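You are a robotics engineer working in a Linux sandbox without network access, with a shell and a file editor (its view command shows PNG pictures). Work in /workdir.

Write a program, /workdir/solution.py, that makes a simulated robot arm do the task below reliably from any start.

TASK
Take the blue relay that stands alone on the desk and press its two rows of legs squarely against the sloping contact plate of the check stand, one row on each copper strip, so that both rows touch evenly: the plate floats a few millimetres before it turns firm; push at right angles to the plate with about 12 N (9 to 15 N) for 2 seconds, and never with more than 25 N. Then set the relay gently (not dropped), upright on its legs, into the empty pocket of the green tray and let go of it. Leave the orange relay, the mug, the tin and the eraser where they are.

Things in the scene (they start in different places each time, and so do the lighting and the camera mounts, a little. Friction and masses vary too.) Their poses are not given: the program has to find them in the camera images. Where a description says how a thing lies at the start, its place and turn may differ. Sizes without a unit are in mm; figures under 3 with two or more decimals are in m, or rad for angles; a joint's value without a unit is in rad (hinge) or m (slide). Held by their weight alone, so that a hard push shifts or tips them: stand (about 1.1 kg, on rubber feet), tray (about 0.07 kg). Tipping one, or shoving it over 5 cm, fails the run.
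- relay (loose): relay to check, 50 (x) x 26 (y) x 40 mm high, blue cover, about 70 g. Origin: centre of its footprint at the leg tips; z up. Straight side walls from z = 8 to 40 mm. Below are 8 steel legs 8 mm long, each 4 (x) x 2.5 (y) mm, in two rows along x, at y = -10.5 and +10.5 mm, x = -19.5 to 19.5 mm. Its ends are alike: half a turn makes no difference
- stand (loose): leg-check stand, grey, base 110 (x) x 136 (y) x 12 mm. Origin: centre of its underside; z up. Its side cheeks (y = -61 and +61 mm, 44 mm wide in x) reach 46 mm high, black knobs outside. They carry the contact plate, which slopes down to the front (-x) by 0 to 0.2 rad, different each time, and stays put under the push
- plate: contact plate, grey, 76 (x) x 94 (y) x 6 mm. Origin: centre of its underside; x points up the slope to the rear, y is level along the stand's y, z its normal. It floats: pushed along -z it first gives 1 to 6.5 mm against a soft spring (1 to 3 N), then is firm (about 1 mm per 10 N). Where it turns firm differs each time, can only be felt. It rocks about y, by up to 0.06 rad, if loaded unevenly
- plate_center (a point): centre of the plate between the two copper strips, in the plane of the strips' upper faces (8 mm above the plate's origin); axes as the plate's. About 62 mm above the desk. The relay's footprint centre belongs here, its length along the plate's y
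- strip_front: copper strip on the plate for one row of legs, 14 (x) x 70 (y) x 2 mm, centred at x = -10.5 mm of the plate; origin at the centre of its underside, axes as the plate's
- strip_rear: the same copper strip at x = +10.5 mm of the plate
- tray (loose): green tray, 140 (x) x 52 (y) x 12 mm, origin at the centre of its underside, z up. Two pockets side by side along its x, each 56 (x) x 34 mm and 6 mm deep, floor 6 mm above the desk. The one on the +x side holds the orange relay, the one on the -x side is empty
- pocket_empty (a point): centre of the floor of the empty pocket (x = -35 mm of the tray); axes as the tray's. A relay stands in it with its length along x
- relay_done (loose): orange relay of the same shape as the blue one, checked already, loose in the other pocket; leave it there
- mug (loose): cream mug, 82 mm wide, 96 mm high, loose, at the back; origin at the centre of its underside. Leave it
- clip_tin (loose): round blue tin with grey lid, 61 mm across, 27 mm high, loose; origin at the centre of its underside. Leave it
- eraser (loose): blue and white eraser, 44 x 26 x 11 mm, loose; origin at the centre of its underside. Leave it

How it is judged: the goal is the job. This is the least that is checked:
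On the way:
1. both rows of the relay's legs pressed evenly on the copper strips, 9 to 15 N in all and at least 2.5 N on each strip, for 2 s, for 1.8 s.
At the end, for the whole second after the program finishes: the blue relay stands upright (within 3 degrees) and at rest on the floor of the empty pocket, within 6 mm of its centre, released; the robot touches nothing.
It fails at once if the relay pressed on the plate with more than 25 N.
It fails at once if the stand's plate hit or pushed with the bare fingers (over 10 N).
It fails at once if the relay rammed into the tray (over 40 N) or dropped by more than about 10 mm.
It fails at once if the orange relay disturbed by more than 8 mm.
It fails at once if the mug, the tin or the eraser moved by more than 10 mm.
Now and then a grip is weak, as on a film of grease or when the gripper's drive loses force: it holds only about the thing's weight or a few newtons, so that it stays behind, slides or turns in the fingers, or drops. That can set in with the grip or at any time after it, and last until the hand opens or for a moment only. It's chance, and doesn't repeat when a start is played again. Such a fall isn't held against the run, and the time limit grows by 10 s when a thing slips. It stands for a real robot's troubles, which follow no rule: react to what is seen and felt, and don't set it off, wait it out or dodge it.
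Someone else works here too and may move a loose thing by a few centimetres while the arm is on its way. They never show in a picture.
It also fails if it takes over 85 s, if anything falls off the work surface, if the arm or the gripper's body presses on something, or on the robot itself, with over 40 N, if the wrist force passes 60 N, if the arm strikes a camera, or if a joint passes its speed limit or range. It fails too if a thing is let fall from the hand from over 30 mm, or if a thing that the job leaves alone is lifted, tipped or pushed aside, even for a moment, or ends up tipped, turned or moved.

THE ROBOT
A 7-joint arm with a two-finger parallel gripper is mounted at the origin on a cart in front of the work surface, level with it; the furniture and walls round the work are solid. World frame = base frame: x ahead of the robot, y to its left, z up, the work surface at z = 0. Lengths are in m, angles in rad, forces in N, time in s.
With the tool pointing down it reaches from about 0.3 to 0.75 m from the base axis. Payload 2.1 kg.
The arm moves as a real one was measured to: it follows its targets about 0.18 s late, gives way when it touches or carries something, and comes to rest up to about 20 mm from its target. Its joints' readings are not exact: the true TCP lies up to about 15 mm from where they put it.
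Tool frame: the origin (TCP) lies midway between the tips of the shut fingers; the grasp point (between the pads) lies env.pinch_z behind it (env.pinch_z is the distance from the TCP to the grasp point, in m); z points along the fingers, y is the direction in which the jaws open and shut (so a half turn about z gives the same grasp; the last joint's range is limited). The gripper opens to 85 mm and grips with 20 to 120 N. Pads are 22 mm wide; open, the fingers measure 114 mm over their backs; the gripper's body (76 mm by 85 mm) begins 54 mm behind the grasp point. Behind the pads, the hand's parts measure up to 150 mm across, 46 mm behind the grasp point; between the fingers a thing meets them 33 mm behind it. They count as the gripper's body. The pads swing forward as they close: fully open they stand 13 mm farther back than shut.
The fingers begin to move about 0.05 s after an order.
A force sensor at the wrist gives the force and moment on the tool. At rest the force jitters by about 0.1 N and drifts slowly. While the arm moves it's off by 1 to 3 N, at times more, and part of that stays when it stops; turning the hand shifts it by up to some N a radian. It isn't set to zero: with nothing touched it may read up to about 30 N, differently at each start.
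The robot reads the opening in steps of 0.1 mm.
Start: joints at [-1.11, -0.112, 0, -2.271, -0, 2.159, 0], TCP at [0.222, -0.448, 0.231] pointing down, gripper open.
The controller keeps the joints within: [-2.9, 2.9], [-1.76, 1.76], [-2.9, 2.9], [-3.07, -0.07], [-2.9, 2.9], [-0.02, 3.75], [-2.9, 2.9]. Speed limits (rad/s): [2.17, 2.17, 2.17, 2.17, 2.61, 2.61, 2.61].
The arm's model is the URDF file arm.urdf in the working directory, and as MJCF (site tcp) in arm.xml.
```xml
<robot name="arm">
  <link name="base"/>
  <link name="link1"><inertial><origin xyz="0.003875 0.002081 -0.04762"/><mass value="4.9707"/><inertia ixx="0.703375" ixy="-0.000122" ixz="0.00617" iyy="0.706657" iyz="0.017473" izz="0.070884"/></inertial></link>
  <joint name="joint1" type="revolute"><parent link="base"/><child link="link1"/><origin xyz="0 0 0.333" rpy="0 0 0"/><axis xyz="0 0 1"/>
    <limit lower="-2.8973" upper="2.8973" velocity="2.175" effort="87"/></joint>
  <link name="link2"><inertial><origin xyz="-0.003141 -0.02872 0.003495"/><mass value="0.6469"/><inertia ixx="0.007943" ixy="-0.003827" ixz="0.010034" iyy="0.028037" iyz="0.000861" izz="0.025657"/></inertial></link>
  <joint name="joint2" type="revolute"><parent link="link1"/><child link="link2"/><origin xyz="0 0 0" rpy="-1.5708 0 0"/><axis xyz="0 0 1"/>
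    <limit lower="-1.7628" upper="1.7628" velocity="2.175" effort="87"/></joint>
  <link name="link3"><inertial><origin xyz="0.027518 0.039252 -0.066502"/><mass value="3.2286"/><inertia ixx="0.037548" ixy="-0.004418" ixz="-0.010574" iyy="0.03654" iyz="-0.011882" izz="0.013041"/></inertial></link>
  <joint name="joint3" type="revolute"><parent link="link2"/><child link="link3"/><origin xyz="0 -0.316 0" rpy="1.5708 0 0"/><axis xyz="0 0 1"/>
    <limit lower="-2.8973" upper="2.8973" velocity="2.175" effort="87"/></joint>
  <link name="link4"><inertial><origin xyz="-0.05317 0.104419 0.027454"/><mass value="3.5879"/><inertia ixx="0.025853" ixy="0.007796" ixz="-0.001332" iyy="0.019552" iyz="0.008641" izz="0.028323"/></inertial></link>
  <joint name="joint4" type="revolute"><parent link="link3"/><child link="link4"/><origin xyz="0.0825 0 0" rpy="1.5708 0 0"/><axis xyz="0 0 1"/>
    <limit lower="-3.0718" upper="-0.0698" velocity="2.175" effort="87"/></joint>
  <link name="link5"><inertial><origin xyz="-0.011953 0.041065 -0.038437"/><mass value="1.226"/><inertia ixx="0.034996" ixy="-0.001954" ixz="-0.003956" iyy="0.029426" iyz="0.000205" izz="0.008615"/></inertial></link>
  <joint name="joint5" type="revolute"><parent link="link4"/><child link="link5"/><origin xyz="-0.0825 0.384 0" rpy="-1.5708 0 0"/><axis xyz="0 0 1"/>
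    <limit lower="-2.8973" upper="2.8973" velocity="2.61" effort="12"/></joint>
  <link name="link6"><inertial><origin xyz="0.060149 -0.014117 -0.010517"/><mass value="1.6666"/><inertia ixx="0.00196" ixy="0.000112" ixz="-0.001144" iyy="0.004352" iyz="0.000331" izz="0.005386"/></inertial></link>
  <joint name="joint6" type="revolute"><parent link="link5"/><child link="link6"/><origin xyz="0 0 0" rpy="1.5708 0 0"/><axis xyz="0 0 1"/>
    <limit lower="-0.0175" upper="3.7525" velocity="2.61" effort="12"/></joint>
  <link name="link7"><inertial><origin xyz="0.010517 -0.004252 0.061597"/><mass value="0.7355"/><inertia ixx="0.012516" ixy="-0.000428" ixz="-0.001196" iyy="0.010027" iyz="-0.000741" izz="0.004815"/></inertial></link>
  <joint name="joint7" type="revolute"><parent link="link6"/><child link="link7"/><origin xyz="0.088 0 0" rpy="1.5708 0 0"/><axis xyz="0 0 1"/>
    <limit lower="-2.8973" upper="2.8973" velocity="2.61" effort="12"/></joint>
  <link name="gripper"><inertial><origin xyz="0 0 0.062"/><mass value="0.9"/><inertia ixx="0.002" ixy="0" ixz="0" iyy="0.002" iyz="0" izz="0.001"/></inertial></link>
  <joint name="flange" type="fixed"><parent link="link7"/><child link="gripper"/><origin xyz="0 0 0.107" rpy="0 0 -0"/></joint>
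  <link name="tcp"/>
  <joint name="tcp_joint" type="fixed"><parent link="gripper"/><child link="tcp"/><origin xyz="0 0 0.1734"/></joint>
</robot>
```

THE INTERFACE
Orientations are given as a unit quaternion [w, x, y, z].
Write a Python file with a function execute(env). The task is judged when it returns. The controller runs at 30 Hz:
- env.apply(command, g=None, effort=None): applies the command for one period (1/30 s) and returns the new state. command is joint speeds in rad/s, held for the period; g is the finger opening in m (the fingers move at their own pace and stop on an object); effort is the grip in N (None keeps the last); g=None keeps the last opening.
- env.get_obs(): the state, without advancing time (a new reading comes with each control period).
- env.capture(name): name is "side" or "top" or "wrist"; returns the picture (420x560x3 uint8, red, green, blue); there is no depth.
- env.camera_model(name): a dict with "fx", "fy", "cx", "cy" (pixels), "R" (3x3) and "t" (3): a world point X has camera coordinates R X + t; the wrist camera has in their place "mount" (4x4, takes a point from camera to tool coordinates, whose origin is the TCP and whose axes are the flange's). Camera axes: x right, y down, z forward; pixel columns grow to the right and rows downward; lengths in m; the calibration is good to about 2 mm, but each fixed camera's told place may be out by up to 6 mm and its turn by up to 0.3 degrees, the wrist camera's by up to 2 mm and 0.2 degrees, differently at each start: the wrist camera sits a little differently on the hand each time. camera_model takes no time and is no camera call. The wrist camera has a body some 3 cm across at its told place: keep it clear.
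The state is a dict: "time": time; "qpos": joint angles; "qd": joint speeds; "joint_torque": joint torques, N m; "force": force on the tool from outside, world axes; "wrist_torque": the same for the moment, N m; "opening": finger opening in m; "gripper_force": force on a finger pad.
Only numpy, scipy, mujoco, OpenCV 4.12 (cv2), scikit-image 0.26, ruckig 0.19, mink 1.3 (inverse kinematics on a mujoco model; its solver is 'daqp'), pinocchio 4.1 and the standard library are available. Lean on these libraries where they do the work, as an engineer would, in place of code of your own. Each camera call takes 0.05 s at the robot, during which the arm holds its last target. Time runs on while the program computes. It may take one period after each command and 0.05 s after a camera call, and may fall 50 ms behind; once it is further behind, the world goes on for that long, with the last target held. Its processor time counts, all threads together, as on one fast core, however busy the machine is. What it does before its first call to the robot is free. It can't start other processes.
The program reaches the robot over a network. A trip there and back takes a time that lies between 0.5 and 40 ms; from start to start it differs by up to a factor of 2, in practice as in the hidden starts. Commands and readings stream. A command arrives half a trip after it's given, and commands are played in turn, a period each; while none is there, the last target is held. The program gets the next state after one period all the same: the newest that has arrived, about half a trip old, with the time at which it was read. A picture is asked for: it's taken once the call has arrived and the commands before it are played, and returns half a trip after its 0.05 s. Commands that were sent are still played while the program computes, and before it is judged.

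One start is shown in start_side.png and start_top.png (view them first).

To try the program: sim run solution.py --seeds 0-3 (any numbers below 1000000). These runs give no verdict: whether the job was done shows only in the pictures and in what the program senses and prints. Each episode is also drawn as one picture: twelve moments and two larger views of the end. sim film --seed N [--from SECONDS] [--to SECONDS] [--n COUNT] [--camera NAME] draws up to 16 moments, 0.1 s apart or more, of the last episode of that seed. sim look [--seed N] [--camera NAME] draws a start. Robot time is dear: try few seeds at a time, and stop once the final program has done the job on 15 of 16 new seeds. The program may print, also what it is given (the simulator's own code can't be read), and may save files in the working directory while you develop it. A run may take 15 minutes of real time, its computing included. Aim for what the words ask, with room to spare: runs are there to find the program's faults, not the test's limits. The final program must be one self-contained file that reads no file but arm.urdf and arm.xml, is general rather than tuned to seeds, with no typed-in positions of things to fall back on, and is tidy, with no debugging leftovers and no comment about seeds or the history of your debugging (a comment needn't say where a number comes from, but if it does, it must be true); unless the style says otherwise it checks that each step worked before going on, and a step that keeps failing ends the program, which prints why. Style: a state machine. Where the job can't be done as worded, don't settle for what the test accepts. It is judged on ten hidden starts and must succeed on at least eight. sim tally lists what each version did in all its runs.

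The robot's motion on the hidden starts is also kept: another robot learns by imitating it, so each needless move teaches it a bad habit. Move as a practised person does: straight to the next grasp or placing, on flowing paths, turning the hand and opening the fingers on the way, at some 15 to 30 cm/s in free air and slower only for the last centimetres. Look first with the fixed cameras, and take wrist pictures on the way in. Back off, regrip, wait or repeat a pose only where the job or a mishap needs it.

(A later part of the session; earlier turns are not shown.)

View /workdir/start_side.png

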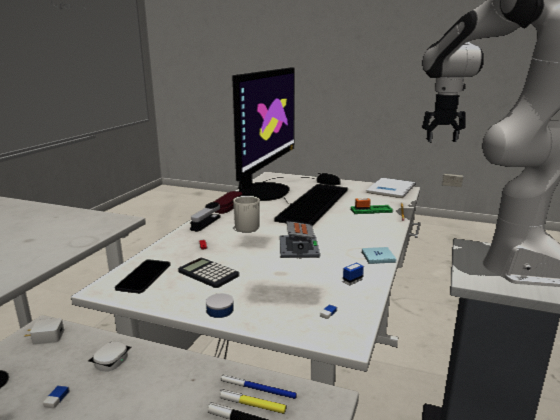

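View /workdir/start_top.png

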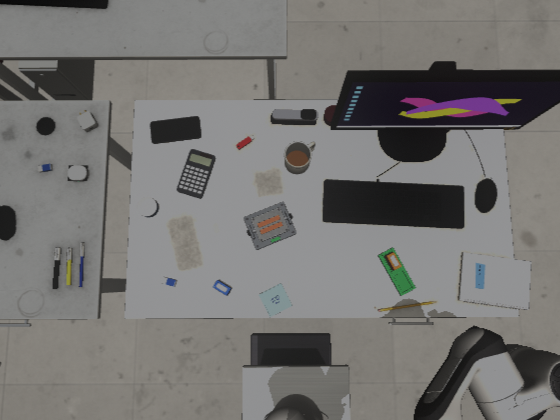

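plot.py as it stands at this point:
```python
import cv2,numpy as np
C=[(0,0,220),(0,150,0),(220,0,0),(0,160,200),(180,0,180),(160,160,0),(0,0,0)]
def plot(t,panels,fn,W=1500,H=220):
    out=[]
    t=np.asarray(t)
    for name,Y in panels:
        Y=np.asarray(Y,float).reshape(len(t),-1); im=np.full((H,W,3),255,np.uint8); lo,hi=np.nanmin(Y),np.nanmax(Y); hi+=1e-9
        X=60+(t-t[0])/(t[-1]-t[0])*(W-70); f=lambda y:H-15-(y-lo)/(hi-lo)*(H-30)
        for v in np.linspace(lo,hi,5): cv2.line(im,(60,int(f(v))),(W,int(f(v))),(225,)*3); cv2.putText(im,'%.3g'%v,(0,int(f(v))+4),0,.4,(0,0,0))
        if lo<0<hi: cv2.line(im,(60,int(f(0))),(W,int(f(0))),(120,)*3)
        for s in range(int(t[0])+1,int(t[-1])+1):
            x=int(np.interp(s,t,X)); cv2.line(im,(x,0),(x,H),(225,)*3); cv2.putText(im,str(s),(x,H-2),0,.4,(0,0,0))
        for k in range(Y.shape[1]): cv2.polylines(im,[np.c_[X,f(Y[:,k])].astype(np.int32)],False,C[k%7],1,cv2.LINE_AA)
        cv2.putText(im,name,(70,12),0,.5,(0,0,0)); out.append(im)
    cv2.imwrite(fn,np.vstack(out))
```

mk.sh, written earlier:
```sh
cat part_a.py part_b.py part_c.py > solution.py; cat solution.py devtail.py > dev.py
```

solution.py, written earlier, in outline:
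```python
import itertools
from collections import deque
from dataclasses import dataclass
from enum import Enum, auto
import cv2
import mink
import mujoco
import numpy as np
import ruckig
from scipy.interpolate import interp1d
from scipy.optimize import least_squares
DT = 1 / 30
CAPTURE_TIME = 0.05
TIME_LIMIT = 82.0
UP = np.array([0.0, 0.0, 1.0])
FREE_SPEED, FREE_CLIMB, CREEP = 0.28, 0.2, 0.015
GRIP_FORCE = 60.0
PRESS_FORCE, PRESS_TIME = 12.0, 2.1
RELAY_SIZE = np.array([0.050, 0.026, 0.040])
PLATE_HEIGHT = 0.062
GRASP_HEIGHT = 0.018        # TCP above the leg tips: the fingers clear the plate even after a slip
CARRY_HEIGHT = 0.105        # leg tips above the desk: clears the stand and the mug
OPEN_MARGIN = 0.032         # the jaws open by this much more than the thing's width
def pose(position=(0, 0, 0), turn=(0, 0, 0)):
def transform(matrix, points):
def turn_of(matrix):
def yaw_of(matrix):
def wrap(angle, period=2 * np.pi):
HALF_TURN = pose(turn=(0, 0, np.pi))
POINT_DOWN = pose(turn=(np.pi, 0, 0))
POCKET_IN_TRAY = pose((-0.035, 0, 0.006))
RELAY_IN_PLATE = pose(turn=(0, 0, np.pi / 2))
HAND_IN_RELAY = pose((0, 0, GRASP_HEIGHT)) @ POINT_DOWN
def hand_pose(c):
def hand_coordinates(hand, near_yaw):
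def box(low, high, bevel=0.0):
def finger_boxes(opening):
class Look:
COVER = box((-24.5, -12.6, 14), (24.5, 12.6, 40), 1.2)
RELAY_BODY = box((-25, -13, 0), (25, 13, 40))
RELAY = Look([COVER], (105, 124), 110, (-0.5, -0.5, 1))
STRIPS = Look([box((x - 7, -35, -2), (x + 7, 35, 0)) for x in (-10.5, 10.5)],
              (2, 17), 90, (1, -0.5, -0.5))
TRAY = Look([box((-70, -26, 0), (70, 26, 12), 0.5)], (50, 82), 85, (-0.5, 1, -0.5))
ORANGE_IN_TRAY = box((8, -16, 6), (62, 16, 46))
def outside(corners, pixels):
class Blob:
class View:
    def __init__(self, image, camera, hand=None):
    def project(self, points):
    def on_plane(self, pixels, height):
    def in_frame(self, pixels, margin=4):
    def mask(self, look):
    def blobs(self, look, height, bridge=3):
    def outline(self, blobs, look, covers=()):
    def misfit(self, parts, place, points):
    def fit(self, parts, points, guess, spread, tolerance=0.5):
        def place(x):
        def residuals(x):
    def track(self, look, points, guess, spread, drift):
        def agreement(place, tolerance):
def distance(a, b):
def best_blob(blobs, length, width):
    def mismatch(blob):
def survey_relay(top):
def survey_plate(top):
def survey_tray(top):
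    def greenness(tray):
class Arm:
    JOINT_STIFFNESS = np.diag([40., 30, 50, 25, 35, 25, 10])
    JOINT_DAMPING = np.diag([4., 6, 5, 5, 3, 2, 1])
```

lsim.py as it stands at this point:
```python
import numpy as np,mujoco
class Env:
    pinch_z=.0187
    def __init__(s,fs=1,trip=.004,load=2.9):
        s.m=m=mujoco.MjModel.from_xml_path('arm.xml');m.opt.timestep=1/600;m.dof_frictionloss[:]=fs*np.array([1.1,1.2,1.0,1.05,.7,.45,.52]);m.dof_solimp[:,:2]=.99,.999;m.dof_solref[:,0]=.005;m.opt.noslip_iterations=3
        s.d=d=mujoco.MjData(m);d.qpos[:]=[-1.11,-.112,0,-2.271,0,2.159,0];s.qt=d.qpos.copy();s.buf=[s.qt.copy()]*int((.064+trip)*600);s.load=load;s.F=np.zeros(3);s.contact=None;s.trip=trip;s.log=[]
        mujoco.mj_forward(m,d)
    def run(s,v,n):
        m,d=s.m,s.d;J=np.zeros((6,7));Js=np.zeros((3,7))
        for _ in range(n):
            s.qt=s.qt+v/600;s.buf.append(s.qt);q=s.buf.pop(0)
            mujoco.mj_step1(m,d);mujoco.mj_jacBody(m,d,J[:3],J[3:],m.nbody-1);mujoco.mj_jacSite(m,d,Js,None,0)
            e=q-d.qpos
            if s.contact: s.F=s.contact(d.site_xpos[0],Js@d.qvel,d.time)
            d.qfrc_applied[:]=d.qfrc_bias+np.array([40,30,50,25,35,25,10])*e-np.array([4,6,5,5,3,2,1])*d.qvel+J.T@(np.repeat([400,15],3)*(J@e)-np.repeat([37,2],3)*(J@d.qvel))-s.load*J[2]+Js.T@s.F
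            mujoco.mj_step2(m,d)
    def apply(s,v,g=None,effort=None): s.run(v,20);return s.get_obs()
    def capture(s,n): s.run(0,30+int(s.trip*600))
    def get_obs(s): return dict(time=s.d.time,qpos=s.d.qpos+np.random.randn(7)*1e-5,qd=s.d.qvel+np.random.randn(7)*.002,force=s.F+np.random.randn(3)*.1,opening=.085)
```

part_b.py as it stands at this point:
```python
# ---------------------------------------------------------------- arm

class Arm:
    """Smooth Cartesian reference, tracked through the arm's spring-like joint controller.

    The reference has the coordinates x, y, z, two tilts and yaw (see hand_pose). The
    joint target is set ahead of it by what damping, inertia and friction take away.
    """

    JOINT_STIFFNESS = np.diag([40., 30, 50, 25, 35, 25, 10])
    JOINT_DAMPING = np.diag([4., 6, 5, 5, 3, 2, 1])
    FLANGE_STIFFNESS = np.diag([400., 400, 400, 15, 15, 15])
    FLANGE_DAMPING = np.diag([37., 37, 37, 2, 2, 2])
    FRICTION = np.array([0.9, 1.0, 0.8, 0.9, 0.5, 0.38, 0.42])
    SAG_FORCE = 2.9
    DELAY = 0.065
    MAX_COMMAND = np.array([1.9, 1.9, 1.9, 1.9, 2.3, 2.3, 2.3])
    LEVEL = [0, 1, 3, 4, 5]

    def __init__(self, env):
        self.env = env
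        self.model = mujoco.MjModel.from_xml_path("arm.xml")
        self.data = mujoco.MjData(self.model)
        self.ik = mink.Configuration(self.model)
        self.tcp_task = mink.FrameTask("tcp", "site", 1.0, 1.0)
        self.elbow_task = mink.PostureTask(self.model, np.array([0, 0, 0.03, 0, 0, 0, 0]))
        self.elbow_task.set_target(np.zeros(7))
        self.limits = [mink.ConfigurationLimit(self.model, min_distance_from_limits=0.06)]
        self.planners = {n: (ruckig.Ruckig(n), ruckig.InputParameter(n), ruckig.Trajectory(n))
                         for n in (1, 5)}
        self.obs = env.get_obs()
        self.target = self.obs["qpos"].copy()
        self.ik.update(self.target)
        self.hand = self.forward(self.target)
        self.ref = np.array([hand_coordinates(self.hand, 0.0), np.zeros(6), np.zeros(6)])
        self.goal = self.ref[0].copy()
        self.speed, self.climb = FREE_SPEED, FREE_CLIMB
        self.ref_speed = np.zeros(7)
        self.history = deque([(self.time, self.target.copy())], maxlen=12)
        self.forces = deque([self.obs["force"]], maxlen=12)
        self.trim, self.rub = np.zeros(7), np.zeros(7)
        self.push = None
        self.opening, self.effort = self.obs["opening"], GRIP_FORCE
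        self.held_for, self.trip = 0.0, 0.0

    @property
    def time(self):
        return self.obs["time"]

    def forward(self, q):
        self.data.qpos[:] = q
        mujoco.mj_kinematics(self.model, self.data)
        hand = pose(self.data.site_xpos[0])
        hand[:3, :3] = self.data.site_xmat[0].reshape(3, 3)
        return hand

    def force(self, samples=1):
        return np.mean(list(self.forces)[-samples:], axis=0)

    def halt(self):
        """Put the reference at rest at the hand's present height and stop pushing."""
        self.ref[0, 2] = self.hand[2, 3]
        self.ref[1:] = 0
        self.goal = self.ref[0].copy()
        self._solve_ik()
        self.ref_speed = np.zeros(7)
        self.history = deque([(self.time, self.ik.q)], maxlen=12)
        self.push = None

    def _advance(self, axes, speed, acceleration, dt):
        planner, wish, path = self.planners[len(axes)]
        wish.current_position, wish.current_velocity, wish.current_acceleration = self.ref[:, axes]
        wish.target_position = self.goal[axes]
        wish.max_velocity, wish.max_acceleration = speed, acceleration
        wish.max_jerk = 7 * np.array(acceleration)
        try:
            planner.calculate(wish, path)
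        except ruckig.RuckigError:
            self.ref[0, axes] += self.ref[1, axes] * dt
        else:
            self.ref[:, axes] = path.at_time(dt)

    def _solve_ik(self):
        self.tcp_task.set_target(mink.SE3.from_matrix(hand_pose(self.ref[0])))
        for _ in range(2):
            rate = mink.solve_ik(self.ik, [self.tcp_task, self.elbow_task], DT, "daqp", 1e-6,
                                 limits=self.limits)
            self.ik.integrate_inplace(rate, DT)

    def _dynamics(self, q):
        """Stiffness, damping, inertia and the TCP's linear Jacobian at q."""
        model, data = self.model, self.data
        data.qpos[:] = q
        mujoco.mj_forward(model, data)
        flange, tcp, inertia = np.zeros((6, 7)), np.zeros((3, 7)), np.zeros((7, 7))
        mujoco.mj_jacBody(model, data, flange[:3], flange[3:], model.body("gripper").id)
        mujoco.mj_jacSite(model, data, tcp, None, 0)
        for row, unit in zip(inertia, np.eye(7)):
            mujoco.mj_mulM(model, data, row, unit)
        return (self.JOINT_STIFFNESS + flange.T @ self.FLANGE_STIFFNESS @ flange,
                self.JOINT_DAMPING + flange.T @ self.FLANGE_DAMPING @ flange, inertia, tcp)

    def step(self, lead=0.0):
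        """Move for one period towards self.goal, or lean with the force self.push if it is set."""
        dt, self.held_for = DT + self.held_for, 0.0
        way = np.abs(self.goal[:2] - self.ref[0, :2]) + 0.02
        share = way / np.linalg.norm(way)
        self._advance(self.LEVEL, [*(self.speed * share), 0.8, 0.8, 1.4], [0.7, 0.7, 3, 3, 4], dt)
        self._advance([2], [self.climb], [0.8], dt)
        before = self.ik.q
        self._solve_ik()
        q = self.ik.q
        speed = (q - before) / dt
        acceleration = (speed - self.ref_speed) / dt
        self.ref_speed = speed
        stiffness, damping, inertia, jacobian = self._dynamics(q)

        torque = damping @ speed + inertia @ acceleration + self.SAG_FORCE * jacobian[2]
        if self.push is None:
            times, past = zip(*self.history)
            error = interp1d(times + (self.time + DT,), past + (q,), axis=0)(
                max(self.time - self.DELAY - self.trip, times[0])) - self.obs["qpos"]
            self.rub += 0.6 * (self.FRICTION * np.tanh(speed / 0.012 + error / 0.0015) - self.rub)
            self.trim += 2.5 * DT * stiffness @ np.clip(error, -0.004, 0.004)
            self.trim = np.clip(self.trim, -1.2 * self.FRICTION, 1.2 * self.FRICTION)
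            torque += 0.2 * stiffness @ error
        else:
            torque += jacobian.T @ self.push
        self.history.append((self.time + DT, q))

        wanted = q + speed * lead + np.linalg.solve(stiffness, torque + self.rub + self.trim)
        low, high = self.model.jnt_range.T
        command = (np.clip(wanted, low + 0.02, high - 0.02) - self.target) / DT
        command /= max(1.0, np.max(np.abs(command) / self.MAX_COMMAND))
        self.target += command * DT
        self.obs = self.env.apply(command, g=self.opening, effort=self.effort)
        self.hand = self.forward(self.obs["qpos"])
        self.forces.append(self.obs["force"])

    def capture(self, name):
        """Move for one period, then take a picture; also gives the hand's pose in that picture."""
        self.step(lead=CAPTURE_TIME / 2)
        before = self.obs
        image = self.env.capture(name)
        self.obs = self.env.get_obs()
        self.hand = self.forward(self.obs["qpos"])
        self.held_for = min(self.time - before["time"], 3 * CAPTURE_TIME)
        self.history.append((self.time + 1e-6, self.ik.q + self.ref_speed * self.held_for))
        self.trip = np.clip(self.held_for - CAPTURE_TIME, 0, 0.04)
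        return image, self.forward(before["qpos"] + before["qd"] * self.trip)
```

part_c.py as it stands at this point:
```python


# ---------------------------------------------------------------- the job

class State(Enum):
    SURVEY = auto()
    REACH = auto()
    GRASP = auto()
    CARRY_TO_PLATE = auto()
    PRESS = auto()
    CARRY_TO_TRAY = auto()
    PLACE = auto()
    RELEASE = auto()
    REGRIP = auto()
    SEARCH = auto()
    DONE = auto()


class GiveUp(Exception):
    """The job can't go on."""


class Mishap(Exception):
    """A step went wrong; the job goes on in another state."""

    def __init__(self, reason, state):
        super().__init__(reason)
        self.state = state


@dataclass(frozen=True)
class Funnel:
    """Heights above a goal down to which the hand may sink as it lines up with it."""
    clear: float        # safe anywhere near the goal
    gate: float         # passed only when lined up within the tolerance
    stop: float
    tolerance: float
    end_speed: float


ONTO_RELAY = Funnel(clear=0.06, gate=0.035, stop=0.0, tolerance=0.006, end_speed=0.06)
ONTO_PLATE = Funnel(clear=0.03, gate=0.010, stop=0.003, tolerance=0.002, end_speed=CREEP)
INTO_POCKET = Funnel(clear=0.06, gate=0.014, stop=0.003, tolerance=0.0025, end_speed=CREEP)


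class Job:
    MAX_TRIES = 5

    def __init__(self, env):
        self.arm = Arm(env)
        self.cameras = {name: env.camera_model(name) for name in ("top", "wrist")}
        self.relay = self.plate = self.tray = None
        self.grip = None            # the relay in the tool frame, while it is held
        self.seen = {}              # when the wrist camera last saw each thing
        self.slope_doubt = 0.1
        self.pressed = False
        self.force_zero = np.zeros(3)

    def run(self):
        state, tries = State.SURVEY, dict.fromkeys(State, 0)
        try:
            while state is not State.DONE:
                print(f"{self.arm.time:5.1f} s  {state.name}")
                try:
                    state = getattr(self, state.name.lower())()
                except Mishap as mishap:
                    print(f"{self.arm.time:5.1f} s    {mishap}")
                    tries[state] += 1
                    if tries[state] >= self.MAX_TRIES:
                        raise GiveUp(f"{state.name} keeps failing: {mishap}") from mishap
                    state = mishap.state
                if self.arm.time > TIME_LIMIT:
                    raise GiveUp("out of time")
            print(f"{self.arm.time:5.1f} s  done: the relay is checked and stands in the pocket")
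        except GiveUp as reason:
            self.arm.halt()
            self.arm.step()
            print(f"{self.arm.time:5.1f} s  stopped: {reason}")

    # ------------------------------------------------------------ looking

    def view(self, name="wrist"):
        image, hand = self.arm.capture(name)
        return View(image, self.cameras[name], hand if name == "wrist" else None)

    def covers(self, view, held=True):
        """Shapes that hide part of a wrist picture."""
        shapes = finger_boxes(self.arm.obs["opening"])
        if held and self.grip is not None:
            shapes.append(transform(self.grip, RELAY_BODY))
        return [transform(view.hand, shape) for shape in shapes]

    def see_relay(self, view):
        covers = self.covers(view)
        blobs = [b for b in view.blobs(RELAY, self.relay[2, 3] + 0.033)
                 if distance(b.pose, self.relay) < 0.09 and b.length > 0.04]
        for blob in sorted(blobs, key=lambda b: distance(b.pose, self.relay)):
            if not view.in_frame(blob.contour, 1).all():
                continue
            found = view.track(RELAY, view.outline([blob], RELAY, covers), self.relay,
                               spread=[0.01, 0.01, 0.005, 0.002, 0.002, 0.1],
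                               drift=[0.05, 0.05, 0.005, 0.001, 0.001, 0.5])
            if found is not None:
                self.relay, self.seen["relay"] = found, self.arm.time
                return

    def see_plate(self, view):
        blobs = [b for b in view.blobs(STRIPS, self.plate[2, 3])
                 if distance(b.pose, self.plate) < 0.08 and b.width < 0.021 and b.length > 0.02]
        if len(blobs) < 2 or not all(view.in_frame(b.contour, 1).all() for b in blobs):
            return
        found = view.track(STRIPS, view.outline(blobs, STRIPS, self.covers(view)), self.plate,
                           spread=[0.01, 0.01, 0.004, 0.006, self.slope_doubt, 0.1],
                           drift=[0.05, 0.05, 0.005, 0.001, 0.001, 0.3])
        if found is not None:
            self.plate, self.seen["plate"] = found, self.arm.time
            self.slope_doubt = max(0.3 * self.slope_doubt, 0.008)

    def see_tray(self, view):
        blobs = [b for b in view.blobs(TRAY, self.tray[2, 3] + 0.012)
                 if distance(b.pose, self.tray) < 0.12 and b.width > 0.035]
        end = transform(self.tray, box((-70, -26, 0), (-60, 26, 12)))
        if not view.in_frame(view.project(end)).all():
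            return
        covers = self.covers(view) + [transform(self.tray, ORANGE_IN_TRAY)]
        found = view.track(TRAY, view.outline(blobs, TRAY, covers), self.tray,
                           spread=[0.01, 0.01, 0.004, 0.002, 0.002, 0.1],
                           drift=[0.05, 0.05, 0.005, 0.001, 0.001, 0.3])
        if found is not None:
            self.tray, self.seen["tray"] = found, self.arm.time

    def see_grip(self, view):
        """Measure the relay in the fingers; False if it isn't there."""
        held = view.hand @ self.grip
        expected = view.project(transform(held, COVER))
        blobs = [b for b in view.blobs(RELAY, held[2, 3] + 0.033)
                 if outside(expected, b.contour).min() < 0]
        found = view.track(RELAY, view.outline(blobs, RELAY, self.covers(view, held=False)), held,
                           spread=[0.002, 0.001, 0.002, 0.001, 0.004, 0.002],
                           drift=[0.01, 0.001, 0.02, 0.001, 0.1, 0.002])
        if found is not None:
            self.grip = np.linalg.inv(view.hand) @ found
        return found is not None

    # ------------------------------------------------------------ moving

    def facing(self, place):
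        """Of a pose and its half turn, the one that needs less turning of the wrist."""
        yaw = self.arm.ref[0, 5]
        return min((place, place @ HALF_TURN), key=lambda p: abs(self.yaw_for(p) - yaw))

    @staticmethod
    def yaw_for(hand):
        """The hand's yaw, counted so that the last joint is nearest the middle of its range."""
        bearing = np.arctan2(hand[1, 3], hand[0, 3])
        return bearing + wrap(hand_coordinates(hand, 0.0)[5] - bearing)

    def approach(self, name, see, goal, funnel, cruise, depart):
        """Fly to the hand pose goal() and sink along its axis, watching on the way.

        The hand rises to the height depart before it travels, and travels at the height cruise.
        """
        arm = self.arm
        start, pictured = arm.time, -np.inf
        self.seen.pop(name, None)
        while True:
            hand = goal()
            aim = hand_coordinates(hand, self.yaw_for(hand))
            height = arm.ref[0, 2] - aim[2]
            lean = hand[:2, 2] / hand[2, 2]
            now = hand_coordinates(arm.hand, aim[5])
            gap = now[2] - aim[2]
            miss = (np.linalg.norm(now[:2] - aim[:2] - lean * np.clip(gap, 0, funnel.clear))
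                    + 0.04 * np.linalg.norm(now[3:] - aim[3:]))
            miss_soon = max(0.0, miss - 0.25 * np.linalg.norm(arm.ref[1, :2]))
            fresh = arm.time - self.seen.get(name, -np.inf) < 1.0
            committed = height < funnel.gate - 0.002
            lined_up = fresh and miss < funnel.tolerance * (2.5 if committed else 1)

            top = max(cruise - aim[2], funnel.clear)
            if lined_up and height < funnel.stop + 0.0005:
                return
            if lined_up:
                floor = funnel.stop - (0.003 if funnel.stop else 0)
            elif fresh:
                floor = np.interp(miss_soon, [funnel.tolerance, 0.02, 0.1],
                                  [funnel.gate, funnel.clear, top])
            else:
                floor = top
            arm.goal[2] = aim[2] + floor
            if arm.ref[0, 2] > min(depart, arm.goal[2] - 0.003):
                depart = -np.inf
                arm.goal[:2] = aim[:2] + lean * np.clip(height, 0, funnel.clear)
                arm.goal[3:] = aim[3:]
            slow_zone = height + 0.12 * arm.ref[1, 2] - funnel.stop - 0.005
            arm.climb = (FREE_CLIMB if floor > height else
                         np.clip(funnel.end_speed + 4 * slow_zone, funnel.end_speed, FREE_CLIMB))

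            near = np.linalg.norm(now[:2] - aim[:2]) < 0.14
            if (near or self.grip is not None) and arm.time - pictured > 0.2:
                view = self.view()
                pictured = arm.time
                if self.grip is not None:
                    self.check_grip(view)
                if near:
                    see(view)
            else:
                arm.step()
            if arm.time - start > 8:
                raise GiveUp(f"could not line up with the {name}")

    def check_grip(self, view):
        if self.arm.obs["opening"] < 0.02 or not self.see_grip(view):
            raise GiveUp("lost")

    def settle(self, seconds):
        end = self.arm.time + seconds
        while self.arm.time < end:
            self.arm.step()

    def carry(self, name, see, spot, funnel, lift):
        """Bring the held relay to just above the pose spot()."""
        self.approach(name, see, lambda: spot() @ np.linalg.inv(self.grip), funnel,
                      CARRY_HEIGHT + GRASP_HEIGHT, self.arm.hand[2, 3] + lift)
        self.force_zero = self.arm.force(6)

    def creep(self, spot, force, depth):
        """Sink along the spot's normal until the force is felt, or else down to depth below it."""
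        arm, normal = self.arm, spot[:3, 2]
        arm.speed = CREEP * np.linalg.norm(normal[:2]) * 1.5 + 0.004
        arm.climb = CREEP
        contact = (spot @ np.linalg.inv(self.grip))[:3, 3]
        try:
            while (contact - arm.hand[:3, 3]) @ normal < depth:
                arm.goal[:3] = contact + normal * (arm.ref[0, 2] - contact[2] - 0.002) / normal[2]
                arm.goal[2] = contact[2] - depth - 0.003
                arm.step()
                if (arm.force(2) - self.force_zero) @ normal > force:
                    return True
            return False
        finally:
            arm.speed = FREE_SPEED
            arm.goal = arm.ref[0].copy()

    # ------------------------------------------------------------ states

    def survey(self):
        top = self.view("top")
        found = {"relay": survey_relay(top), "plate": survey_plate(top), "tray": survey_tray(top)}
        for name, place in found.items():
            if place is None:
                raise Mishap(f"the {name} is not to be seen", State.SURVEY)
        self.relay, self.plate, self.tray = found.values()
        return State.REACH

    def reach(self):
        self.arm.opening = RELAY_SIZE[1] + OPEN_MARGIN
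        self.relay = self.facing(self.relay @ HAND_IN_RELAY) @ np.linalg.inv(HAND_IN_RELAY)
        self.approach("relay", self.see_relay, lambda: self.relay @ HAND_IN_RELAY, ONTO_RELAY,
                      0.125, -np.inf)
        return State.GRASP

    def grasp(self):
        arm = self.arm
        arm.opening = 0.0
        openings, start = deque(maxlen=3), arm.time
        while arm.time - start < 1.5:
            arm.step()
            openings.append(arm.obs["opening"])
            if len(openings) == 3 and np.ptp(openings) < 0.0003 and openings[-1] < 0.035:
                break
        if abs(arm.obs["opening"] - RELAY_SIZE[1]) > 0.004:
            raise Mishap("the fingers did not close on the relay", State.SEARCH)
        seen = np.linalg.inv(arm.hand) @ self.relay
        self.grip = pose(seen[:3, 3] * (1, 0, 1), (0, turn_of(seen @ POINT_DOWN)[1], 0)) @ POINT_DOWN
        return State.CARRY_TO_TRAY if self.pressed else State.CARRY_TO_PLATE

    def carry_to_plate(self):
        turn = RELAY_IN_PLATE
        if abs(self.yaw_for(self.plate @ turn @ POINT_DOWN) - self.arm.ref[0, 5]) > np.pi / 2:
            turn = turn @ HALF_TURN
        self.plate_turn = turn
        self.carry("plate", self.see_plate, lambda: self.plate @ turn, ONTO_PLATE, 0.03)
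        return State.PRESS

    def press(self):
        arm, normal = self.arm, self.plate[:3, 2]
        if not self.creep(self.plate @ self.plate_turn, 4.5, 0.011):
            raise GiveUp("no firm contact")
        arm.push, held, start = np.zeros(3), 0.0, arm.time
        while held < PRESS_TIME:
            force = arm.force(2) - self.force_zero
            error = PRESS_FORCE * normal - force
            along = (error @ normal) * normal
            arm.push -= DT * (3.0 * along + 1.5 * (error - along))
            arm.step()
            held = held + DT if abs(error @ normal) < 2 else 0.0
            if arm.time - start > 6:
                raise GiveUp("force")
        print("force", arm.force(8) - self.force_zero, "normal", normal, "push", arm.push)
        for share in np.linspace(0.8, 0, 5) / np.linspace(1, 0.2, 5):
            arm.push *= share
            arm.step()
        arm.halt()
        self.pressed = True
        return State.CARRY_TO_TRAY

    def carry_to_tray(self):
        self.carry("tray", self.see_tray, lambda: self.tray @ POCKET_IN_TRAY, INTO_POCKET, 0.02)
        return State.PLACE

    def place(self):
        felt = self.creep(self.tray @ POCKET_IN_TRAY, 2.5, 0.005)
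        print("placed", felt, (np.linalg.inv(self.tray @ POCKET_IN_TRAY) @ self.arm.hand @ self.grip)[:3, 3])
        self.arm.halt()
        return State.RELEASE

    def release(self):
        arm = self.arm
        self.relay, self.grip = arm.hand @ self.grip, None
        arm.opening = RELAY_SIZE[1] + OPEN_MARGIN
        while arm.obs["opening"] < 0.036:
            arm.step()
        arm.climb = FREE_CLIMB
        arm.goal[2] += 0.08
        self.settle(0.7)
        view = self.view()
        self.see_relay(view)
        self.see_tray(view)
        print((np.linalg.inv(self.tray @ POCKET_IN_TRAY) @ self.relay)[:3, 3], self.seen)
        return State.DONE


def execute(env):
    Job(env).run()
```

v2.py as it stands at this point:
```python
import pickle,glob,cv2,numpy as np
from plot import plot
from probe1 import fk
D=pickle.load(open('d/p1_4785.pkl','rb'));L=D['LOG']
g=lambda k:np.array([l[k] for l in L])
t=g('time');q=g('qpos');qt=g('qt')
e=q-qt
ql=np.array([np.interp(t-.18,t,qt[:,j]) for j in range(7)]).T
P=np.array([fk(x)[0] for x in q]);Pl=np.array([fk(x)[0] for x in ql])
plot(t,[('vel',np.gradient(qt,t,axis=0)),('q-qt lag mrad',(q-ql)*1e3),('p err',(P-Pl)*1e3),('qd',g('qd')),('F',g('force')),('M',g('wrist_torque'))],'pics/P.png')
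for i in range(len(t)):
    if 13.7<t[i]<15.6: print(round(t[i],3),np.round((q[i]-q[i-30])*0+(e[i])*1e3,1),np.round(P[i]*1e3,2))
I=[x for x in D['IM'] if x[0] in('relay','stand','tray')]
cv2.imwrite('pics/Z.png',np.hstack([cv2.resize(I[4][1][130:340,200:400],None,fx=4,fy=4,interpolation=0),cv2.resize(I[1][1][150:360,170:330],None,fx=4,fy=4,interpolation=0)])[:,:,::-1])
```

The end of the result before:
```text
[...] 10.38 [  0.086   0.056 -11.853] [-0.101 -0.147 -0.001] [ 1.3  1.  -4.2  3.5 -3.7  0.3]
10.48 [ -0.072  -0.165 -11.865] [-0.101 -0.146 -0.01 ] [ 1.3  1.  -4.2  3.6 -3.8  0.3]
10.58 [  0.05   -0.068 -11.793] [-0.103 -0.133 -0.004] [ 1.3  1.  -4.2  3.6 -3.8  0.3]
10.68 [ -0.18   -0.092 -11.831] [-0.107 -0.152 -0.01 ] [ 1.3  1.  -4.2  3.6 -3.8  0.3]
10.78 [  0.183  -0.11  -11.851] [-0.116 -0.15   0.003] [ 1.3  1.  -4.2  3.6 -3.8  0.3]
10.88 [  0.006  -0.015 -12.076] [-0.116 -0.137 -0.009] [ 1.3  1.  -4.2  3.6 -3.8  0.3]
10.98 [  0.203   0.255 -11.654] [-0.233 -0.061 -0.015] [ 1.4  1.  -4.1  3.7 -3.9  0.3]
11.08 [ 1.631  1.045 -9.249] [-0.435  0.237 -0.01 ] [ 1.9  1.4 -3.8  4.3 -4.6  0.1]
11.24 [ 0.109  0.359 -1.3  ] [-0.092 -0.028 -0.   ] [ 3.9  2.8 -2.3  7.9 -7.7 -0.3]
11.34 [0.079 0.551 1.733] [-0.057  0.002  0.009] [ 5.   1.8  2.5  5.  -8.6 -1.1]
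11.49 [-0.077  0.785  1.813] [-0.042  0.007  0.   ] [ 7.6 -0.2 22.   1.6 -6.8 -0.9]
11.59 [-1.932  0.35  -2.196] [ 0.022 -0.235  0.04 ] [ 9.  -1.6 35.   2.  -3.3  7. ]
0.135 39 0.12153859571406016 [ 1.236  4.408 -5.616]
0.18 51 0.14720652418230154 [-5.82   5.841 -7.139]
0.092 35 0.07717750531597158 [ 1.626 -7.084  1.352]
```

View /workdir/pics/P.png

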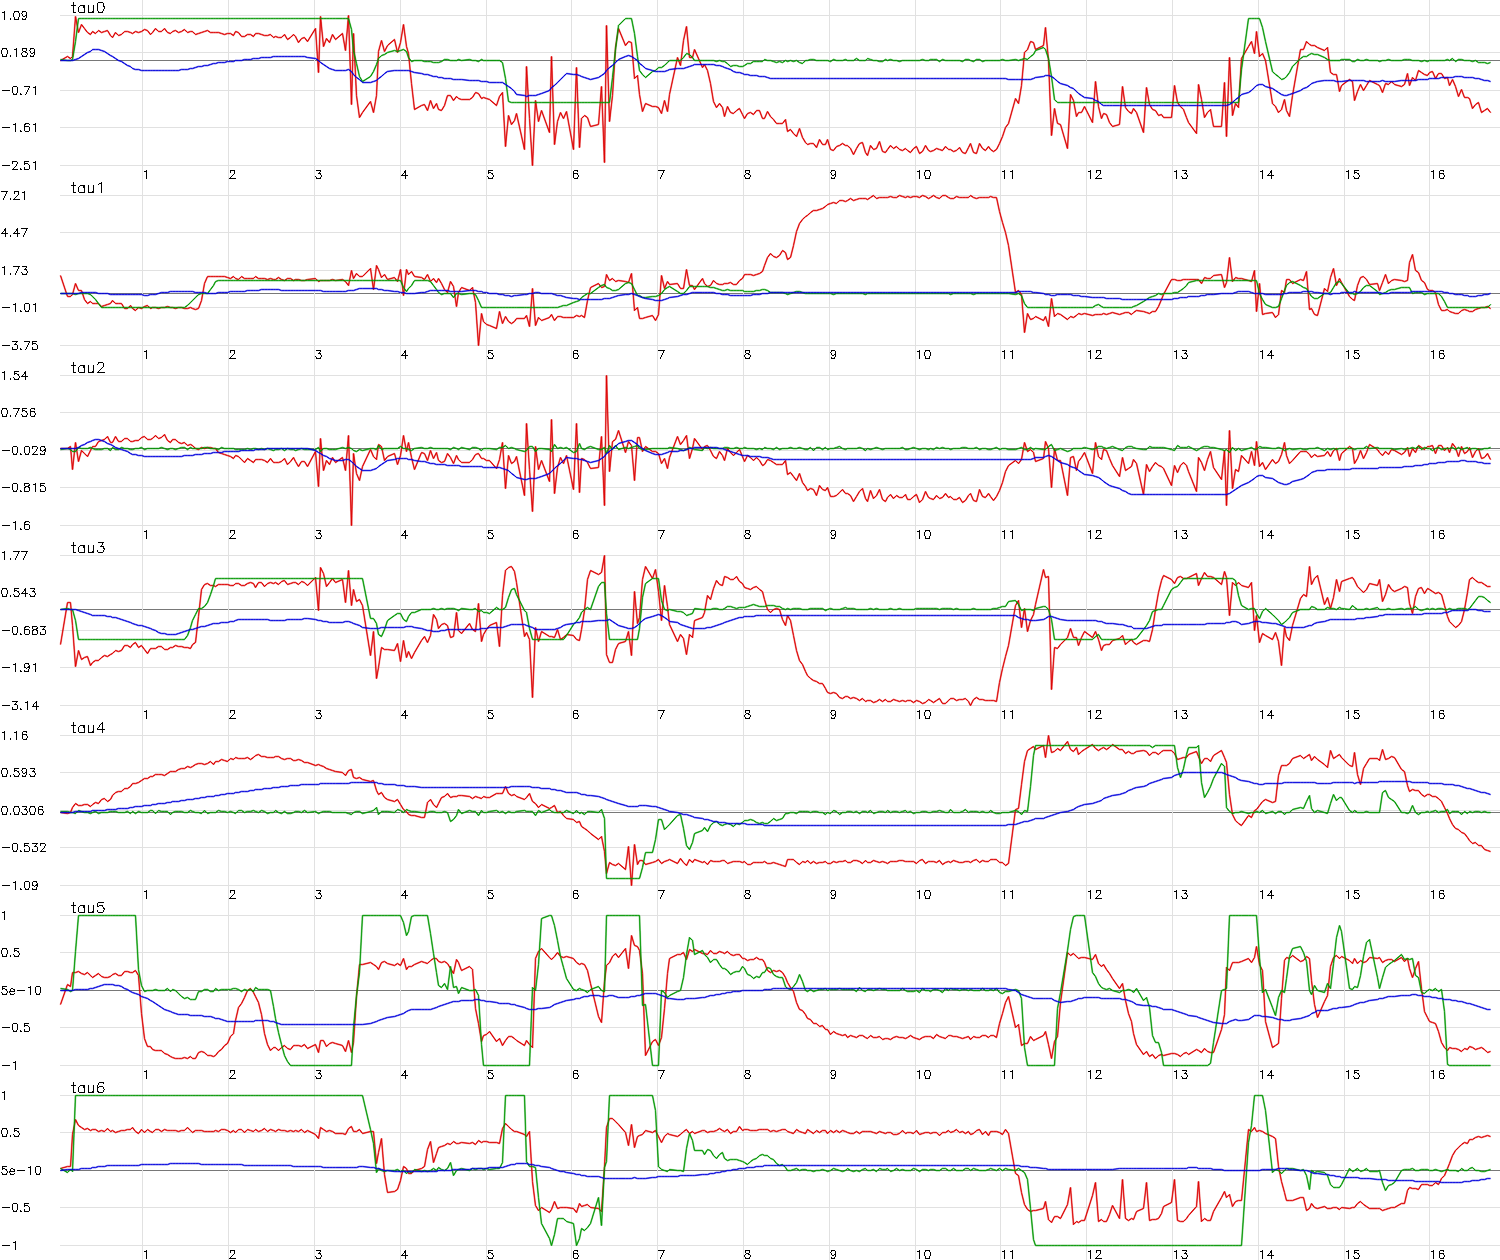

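```bash
cd /workdir; python3 - <<'E'
import re
def sub(f,a,b,n=1):
    s=open(f).read(); assert a in s,(f,a); open(f,'w').write(s.replace(a,b))
sub('lsim.py','[1.1,1.2,1.0,1.05,.7,.45,.52]','[1.0,1.15,1.0,1.05,.85,.55,.51]')
sub('lsim.py','m.dof_solimp','m.dof_armature[:]+=np.array([.15,.15,.1,.1,.03,.02,.025]);m.dof_solimp')
sub('lsim.py','    def capture','    def camera_model(s,n): return None\n    def capture')
sub('lsim.py','opening=.085','opening=.026,gripper_force=60')
sub('lsim.py','s.run(v,20);return s.get_obs()','s.run(v,20);s.log.append((s.d.time,s.d.site_xpos[0].copy(),s.F.copy(),s.d.site_xmat[0].copy()));return s.get_obs()')
B='part_b.py'
sub(B,'[0.9, 1.0, 0.8, 0.9, 0.5, 0.38, 0.42]','[0.85, 1.0, 0.8, 0.9, 0.7, 0.46, 0.44]')
sub(B,'SAG_FORCE = 2.9','SAG_FORCE = 2.5\n    ROTOR_INERTIA = np.diag([0.15, 0.15, 0.1, 0.1, 0.03, 0.02, 0.025])')
sub(B,'@ flange, inertia, tcp)','@ flange,\n                inertia + self.ROTOR_INERTIA, tcp)')
sub(B,'0.8, 0.8, 1.4], [0.7, 0.7, 3, 3, 4]','0.5, 0.5, 1.1], [0.6, 0.6, 1.5, 1.5, 3]')
sub(B,'[self.climb], [0.8]','[self.climb], [0.6]')
sub(B,'command /= max(1.0, np.max(np.abs(command) / self.MAX_COMMAND))','command = np.clip(command, -self.MAX_COMMAND, self.MAX_COMMAND)')
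sub(B,'np.tanh(speed / 0.012 + error / 0.0015)','np.tanh(speed / P_V + P_A*np.tanh(error / P_E/P_A))')
sub(B,'2.5 * DT','P_I * DT'); sub(B,'0.2 * stiffness @ error','P_K * stiffness @ error')
sub(B,'        self.history.append((self.time + DT, q))','        self.history.append((self.time + DT+P_T, q))')
sub(B,'times + (self.time + DT,)','times + (self.time + DT+P_T,)')
sub(B,'self.time + 1e-6, self.ik.q','self.time + 1e-6+P_T, self.ik.q')
C='part_c.py'
s=open(C).read()
a=s.index('    def approach(');b=s.index('    def check_grip')
s=s[:a]+'''    def approach(self, name, see, goal, funnel, cruise, depart=-np.inf):
        """Fly to the hand pose goal() and sink along its axis, watching on the way.

        The hand rises to the height depart before it travels, and stays above the height
        cruise until it is near. If the goal isn't seen from there, the camera is moved over it.
        """
        arm = self.arm
        start, pictured, waited = arm.time, -np.inf, 0.0
        self.seen.pop(name, None)
        while True:
            hand = goal()
            aim = hand_coordinates(hand, self.yaw_for(hand))
            now = hand_coordinates(arm.hand, aim[5])
            height, top = arm.ref[0, 2] - aim[2], max(cruise - aim[2], funnel.clear)
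            aim[:2] += hand[:2, 2] / hand[2, 2] * np.clip(height, 0, funnel.clear)
            away = np.linalg.norm(now[:2] - aim[:2])
            miss = away + 0.04 * np.linalg.norm(now[3:] - aim[3:])
            fresh = arm.time - self.seen.get(name, -np.inf) < 1.0
            committed = height < funnel.gate - 0.002

            if fresh and miss < funnel.tolerance * (2.5 if committed else 1):
                if height < funnel.stop + 0.0005:
                    return
                floor = funnel.stop - (0.003 if funnel.stop else 0)
            elif fresh or away > 0.1:
                soon = miss - 0.3 * np.linalg.norm(arm.ref[1, :2])
                floor = np.interp(soon, [0.004, 0.02, 0.1, 1.1],
                                  [funnel.gate, funnel.clear, top, top + 0.15])
                floor = min(floor, max(height, top if miss > 0.02 else funnel.gate))
            elif waited < 0.3:
                floor = top
            else:
                floor = top + 0.04
                aim[:2] += 0.05 * hand[:2, 0]
            waited = 0.0 if fresh else waited + DT * (miss < 0.01)

            arm.goal[2] = aim[2] + floor
            if arm.ref[0, 2] > min(depart, arm.goal[2] - 0.003):
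                depart = -np.inf
                arm.goal[Arm.LEVEL] = aim[Arm.LEVEL]
            room = height + 0.15 * arm.ref[1, 2] - funnel.stop - 0.005
            arm.climb = (FREE_CLIMB if floor > height else
                         np.clip(funnel.end_speed + 4 * room, funnel.end_speed, FREE_CLIMB))

            near = away < 0.14
            if (near or self.grip is not None) and arm.time - pictured > 0.17:
                view = self.view()
                pictured = arm.time
                if self.grip is not None:
                    self.check_grip(view)
                if near:
                    see(view)
            else:
                arm.step()
            if arm.time - start > 8:
                raise GiveUp(f"could not line up with the {name}")

'''+s[b:]
open(C,'w').write(s)
E
sh mk.sh; cat > t6.py <<'E'
import solution as S,numpy as np,sys
from solution import *
from lsim import Env
from plot import plot
import io,contextlib
np.set_printoptions(precision=1,suppress=True,linewidth=170)
class J(Job):
    def view(s,name='wrist'): s.arm.capture(name)
    def check_grip(s,v): pass
    def upd(s,n):
        if distance(s.arm.hand,s.true[n])<.1:
            k=max(.3,distance(s.arm.hand,s.true[n])*30)
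            setattr(s,n,s.true[n]@pose(s.rng.normal(size=3)*.0005*k,s.rng.normal(size=3)*.002));s.seen[n]=s.arm.time
    def see_relay(s,v): s.upd('relay')
    def see_plate(s,v): s.upd('plate')
    def see_tray(s,v): s.upd('tray')
def make(seed,slip=None,**k):
    r=np.random.default_rng(seed);e=Env(**k);j=J(e);j.rng=r;sg=r.choice([-1,1])
    j.true=dict(relay=pose((r.uniform(.42,.56),sg*.27,0),(0,0,r.uniform(-1.5,1.5))),plate=pose((.63,.06,.062),(0,0,r.uniform(-.6,.6)))@pose(turn=(0,-r.uniform(0,.2),0)),tray=pose((.46,-sg*.28,0),(0,0,r.uniform(-.6,.6))))
    for n,T in j.true.items(): setattr(j,n,T@pose(r.normal(size=3)*[.008,.008,.003],r.normal(size=3)*[0,.02*(n=='plate'),.02]))
    P=j.true['plate'];n=P[:3,2];soft=r.uniform(.001,.0065);st=dict(a=None,slid=0,hit=0)
    def contact(p,v,t):
        d=p-P[:3,3];pen=GRASP_HEIGHT-d@n-st['slid']
        if np.linalg.norm(d)>.04 or pen<0: st['a']=None;return np.zeros(3)
        f=max(0,min(pen*1e4,1+2*pen/soft)+max(0,pen-soft)*1e4-(v@n)*10)
        if slip and t>slip[0] and f>slip[1]: st['slid']+=(f-slip[1])/1.2e4;f=slip[1]
        if st['a'] is None: st['a']=p.copy()
        u=st['a']-p;u-=n*(u@n);ft=u*5000-(v-n*(v@n))*20
        if np.linalg.norm(ft)>.5*f: ft*=.5*f/np.linalg.norm(ft);st['a']=p+ft/5000
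        return f*n+ft
    e.contact=contact;j.st=st
    return e,j
def run(seed,pl=False,**k):
    e,j=make(seed,**k);R=[]
    with contextlib.redirect_stdout(io.StringIO()):
        j.reach();R.append((np.linalg.inv(j.true['relay']@HAND_IN_RELAY)@j.arm.hand)[:3,3]);j.grasp();j.grip=np.linalg.inv(HAND_IN_RELAY);j.carry_to_plate();j.press();n=len(e.log)-12;j.carry_to_tray();j.arm.step();j.arm.step()
    t,p,F,M=map(np.array,zip(*e.log));P=j.true['plate'];h=pose(p[n]);h[:3,:3]=M[n].reshape(3,3);X=np.linalg.inv(P)@h@j.grip
    v=np.gradient(p,t,axis=0);rough=np.abs(np.diff(v,2,axis=0)).sum()
    if pl: plot(t,[('z',p[:,2]),('v',v),('v',np.clip(v,-.05,.05)),('F',F@P[:3,:3])],'pics/P.png')
    return np.r_[R[0]*1e3,X[:2,3]*1e3,X[:2,2]*1e3,(np.linalg.inv(j.true['tray']@POCKET_IN_TRAY)@j.arm.hand@j.grip)[:2,3]*1e3,t[-1],rough,(F@P[:3,2]).max()]
def ev(par):
    S.P_V,S.P_A,S.P_E,S.P_I,S.P_K,S.P_T=par
    X=np.array([run(s,**k) for s in range(3) for k in(dict(),dict(fs=.85,trip=.03),dict(fs=1.2,load=3.8))]);return par,np.sqrt((X**2).mean(0))
if __name__=='__main__':
    from multiprocessing import Pool
    for par,r in Pool(4).map(ev,[(.012,9,.0015,2.5,.2,0),(.008,1.2,.0015,2.5,.2,0),(.008,1.2,.0015,2.5,0,0),(.008,1.2,.003,2.5,.2,0),(.008,1.2,.0015,1.5,0,0),(.008,1.2,.0015,1.5,.4,0),(.015,1.2,.0015,2.5,0,0),(.004,1.2,.0015,2.5,0,0),(.008,2,.003,2.5,0,0),(.008,1.2,.0015,2.5,0,.01),(.008,1.2,.0015,2.5,0,-.01),(.008,1.2,.0015,4,0,0)]): print(par,r)
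    S.P_V,S.P_A,S.P_E,S.P_I,S.P_K,S.P_T=.008,1.2,.0015,2.5,0,0;run(0,True)
E
export OMP_NUM_THREADS=1; time python3 t6.py
```

View /workdir/pics/P.png

```text
(0.012, 9, 0.0015, 2.5, 0.2, 0) [ 0.7  1.2  2.7  0.7  0.4  1.9  2.1  0.6  0.9 14.9  4.5 12.5]
(0.008, 1.2, 0.0015, 2.5, 0.2, 0) [ 0.6  0.8  2.2  0.7  0.4  2.1  1.9  0.4  0.8 15.   4.4 12.5]
(0.008, 1.2, 0.0015, 2.5, 0, 0) [ 0.5  0.7  1.9  0.6  0.4  1.9  2.   0.5  0.8 15.1  4.3 12.5]
(0.008, 1.2, 0.003, 2.5, 0.2, 0) [ 0.6  0.8  2.2  0.7  0.6  2.2  1.8  0.5  0.8 15.   4.4 12.4]
(0.008, 1.2, 0.0015, 1.5, 0, 0) [ 0.8  0.7  1.8  0.8  0.4  1.4  1.6  0.5  0.7 15.1  4.3 12.4]
(0.008, 1.2, 0.0015, 1.5, 0.4, 0) [ 0.6  1.   2.7  0.8  0.5  2.1  1.9  0.6  0.9 15.   4.5 12.4]
(0.015, 1.2, 0.0015, 2.5, 0, 0) [ 0.5  0.8  1.9  0.8  0.5  2.4  1.8  0.7  0.8 15.   4.3 12.6]
(0.004, 1.2, 0.0015, 2.5, 0, 0) [ 0.6  0.6  1.8  0.5  0.4  1.2  1.7  0.4  0.7 15.1  4.3 12.4]
(0.008, 2, 0.003, 2.5, 0, 0) [ 0.4  0.8  2.   0.7  0.7  2.   1.8  0.5  0.9 15.1  4.3 12.5]
(0.008, 1.2, 0.0015, 2.5, 0, 0.01) [ 0.9  1.   1.3  0.7  0.6  2.7  2.   0.5  1.  15.3  4.4 12.5]
(0.008, 1.2, 0.0015, 2.5, 0, -0.01) [ 0.9  0.6  2.4  0.4  0.4  1.9  2.   0.4  1.  15.2  4.4 12.5]
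(0.008, 1.2, 0.0015, 4, 0, 0) [ 0.7  1.3  2.1  0.8  0.6  2.3  2.2  0.6  0.6 14.9  4.3 12.7]

real	0m19.008s
user	1m9.618s
sys	0m0.217s
```

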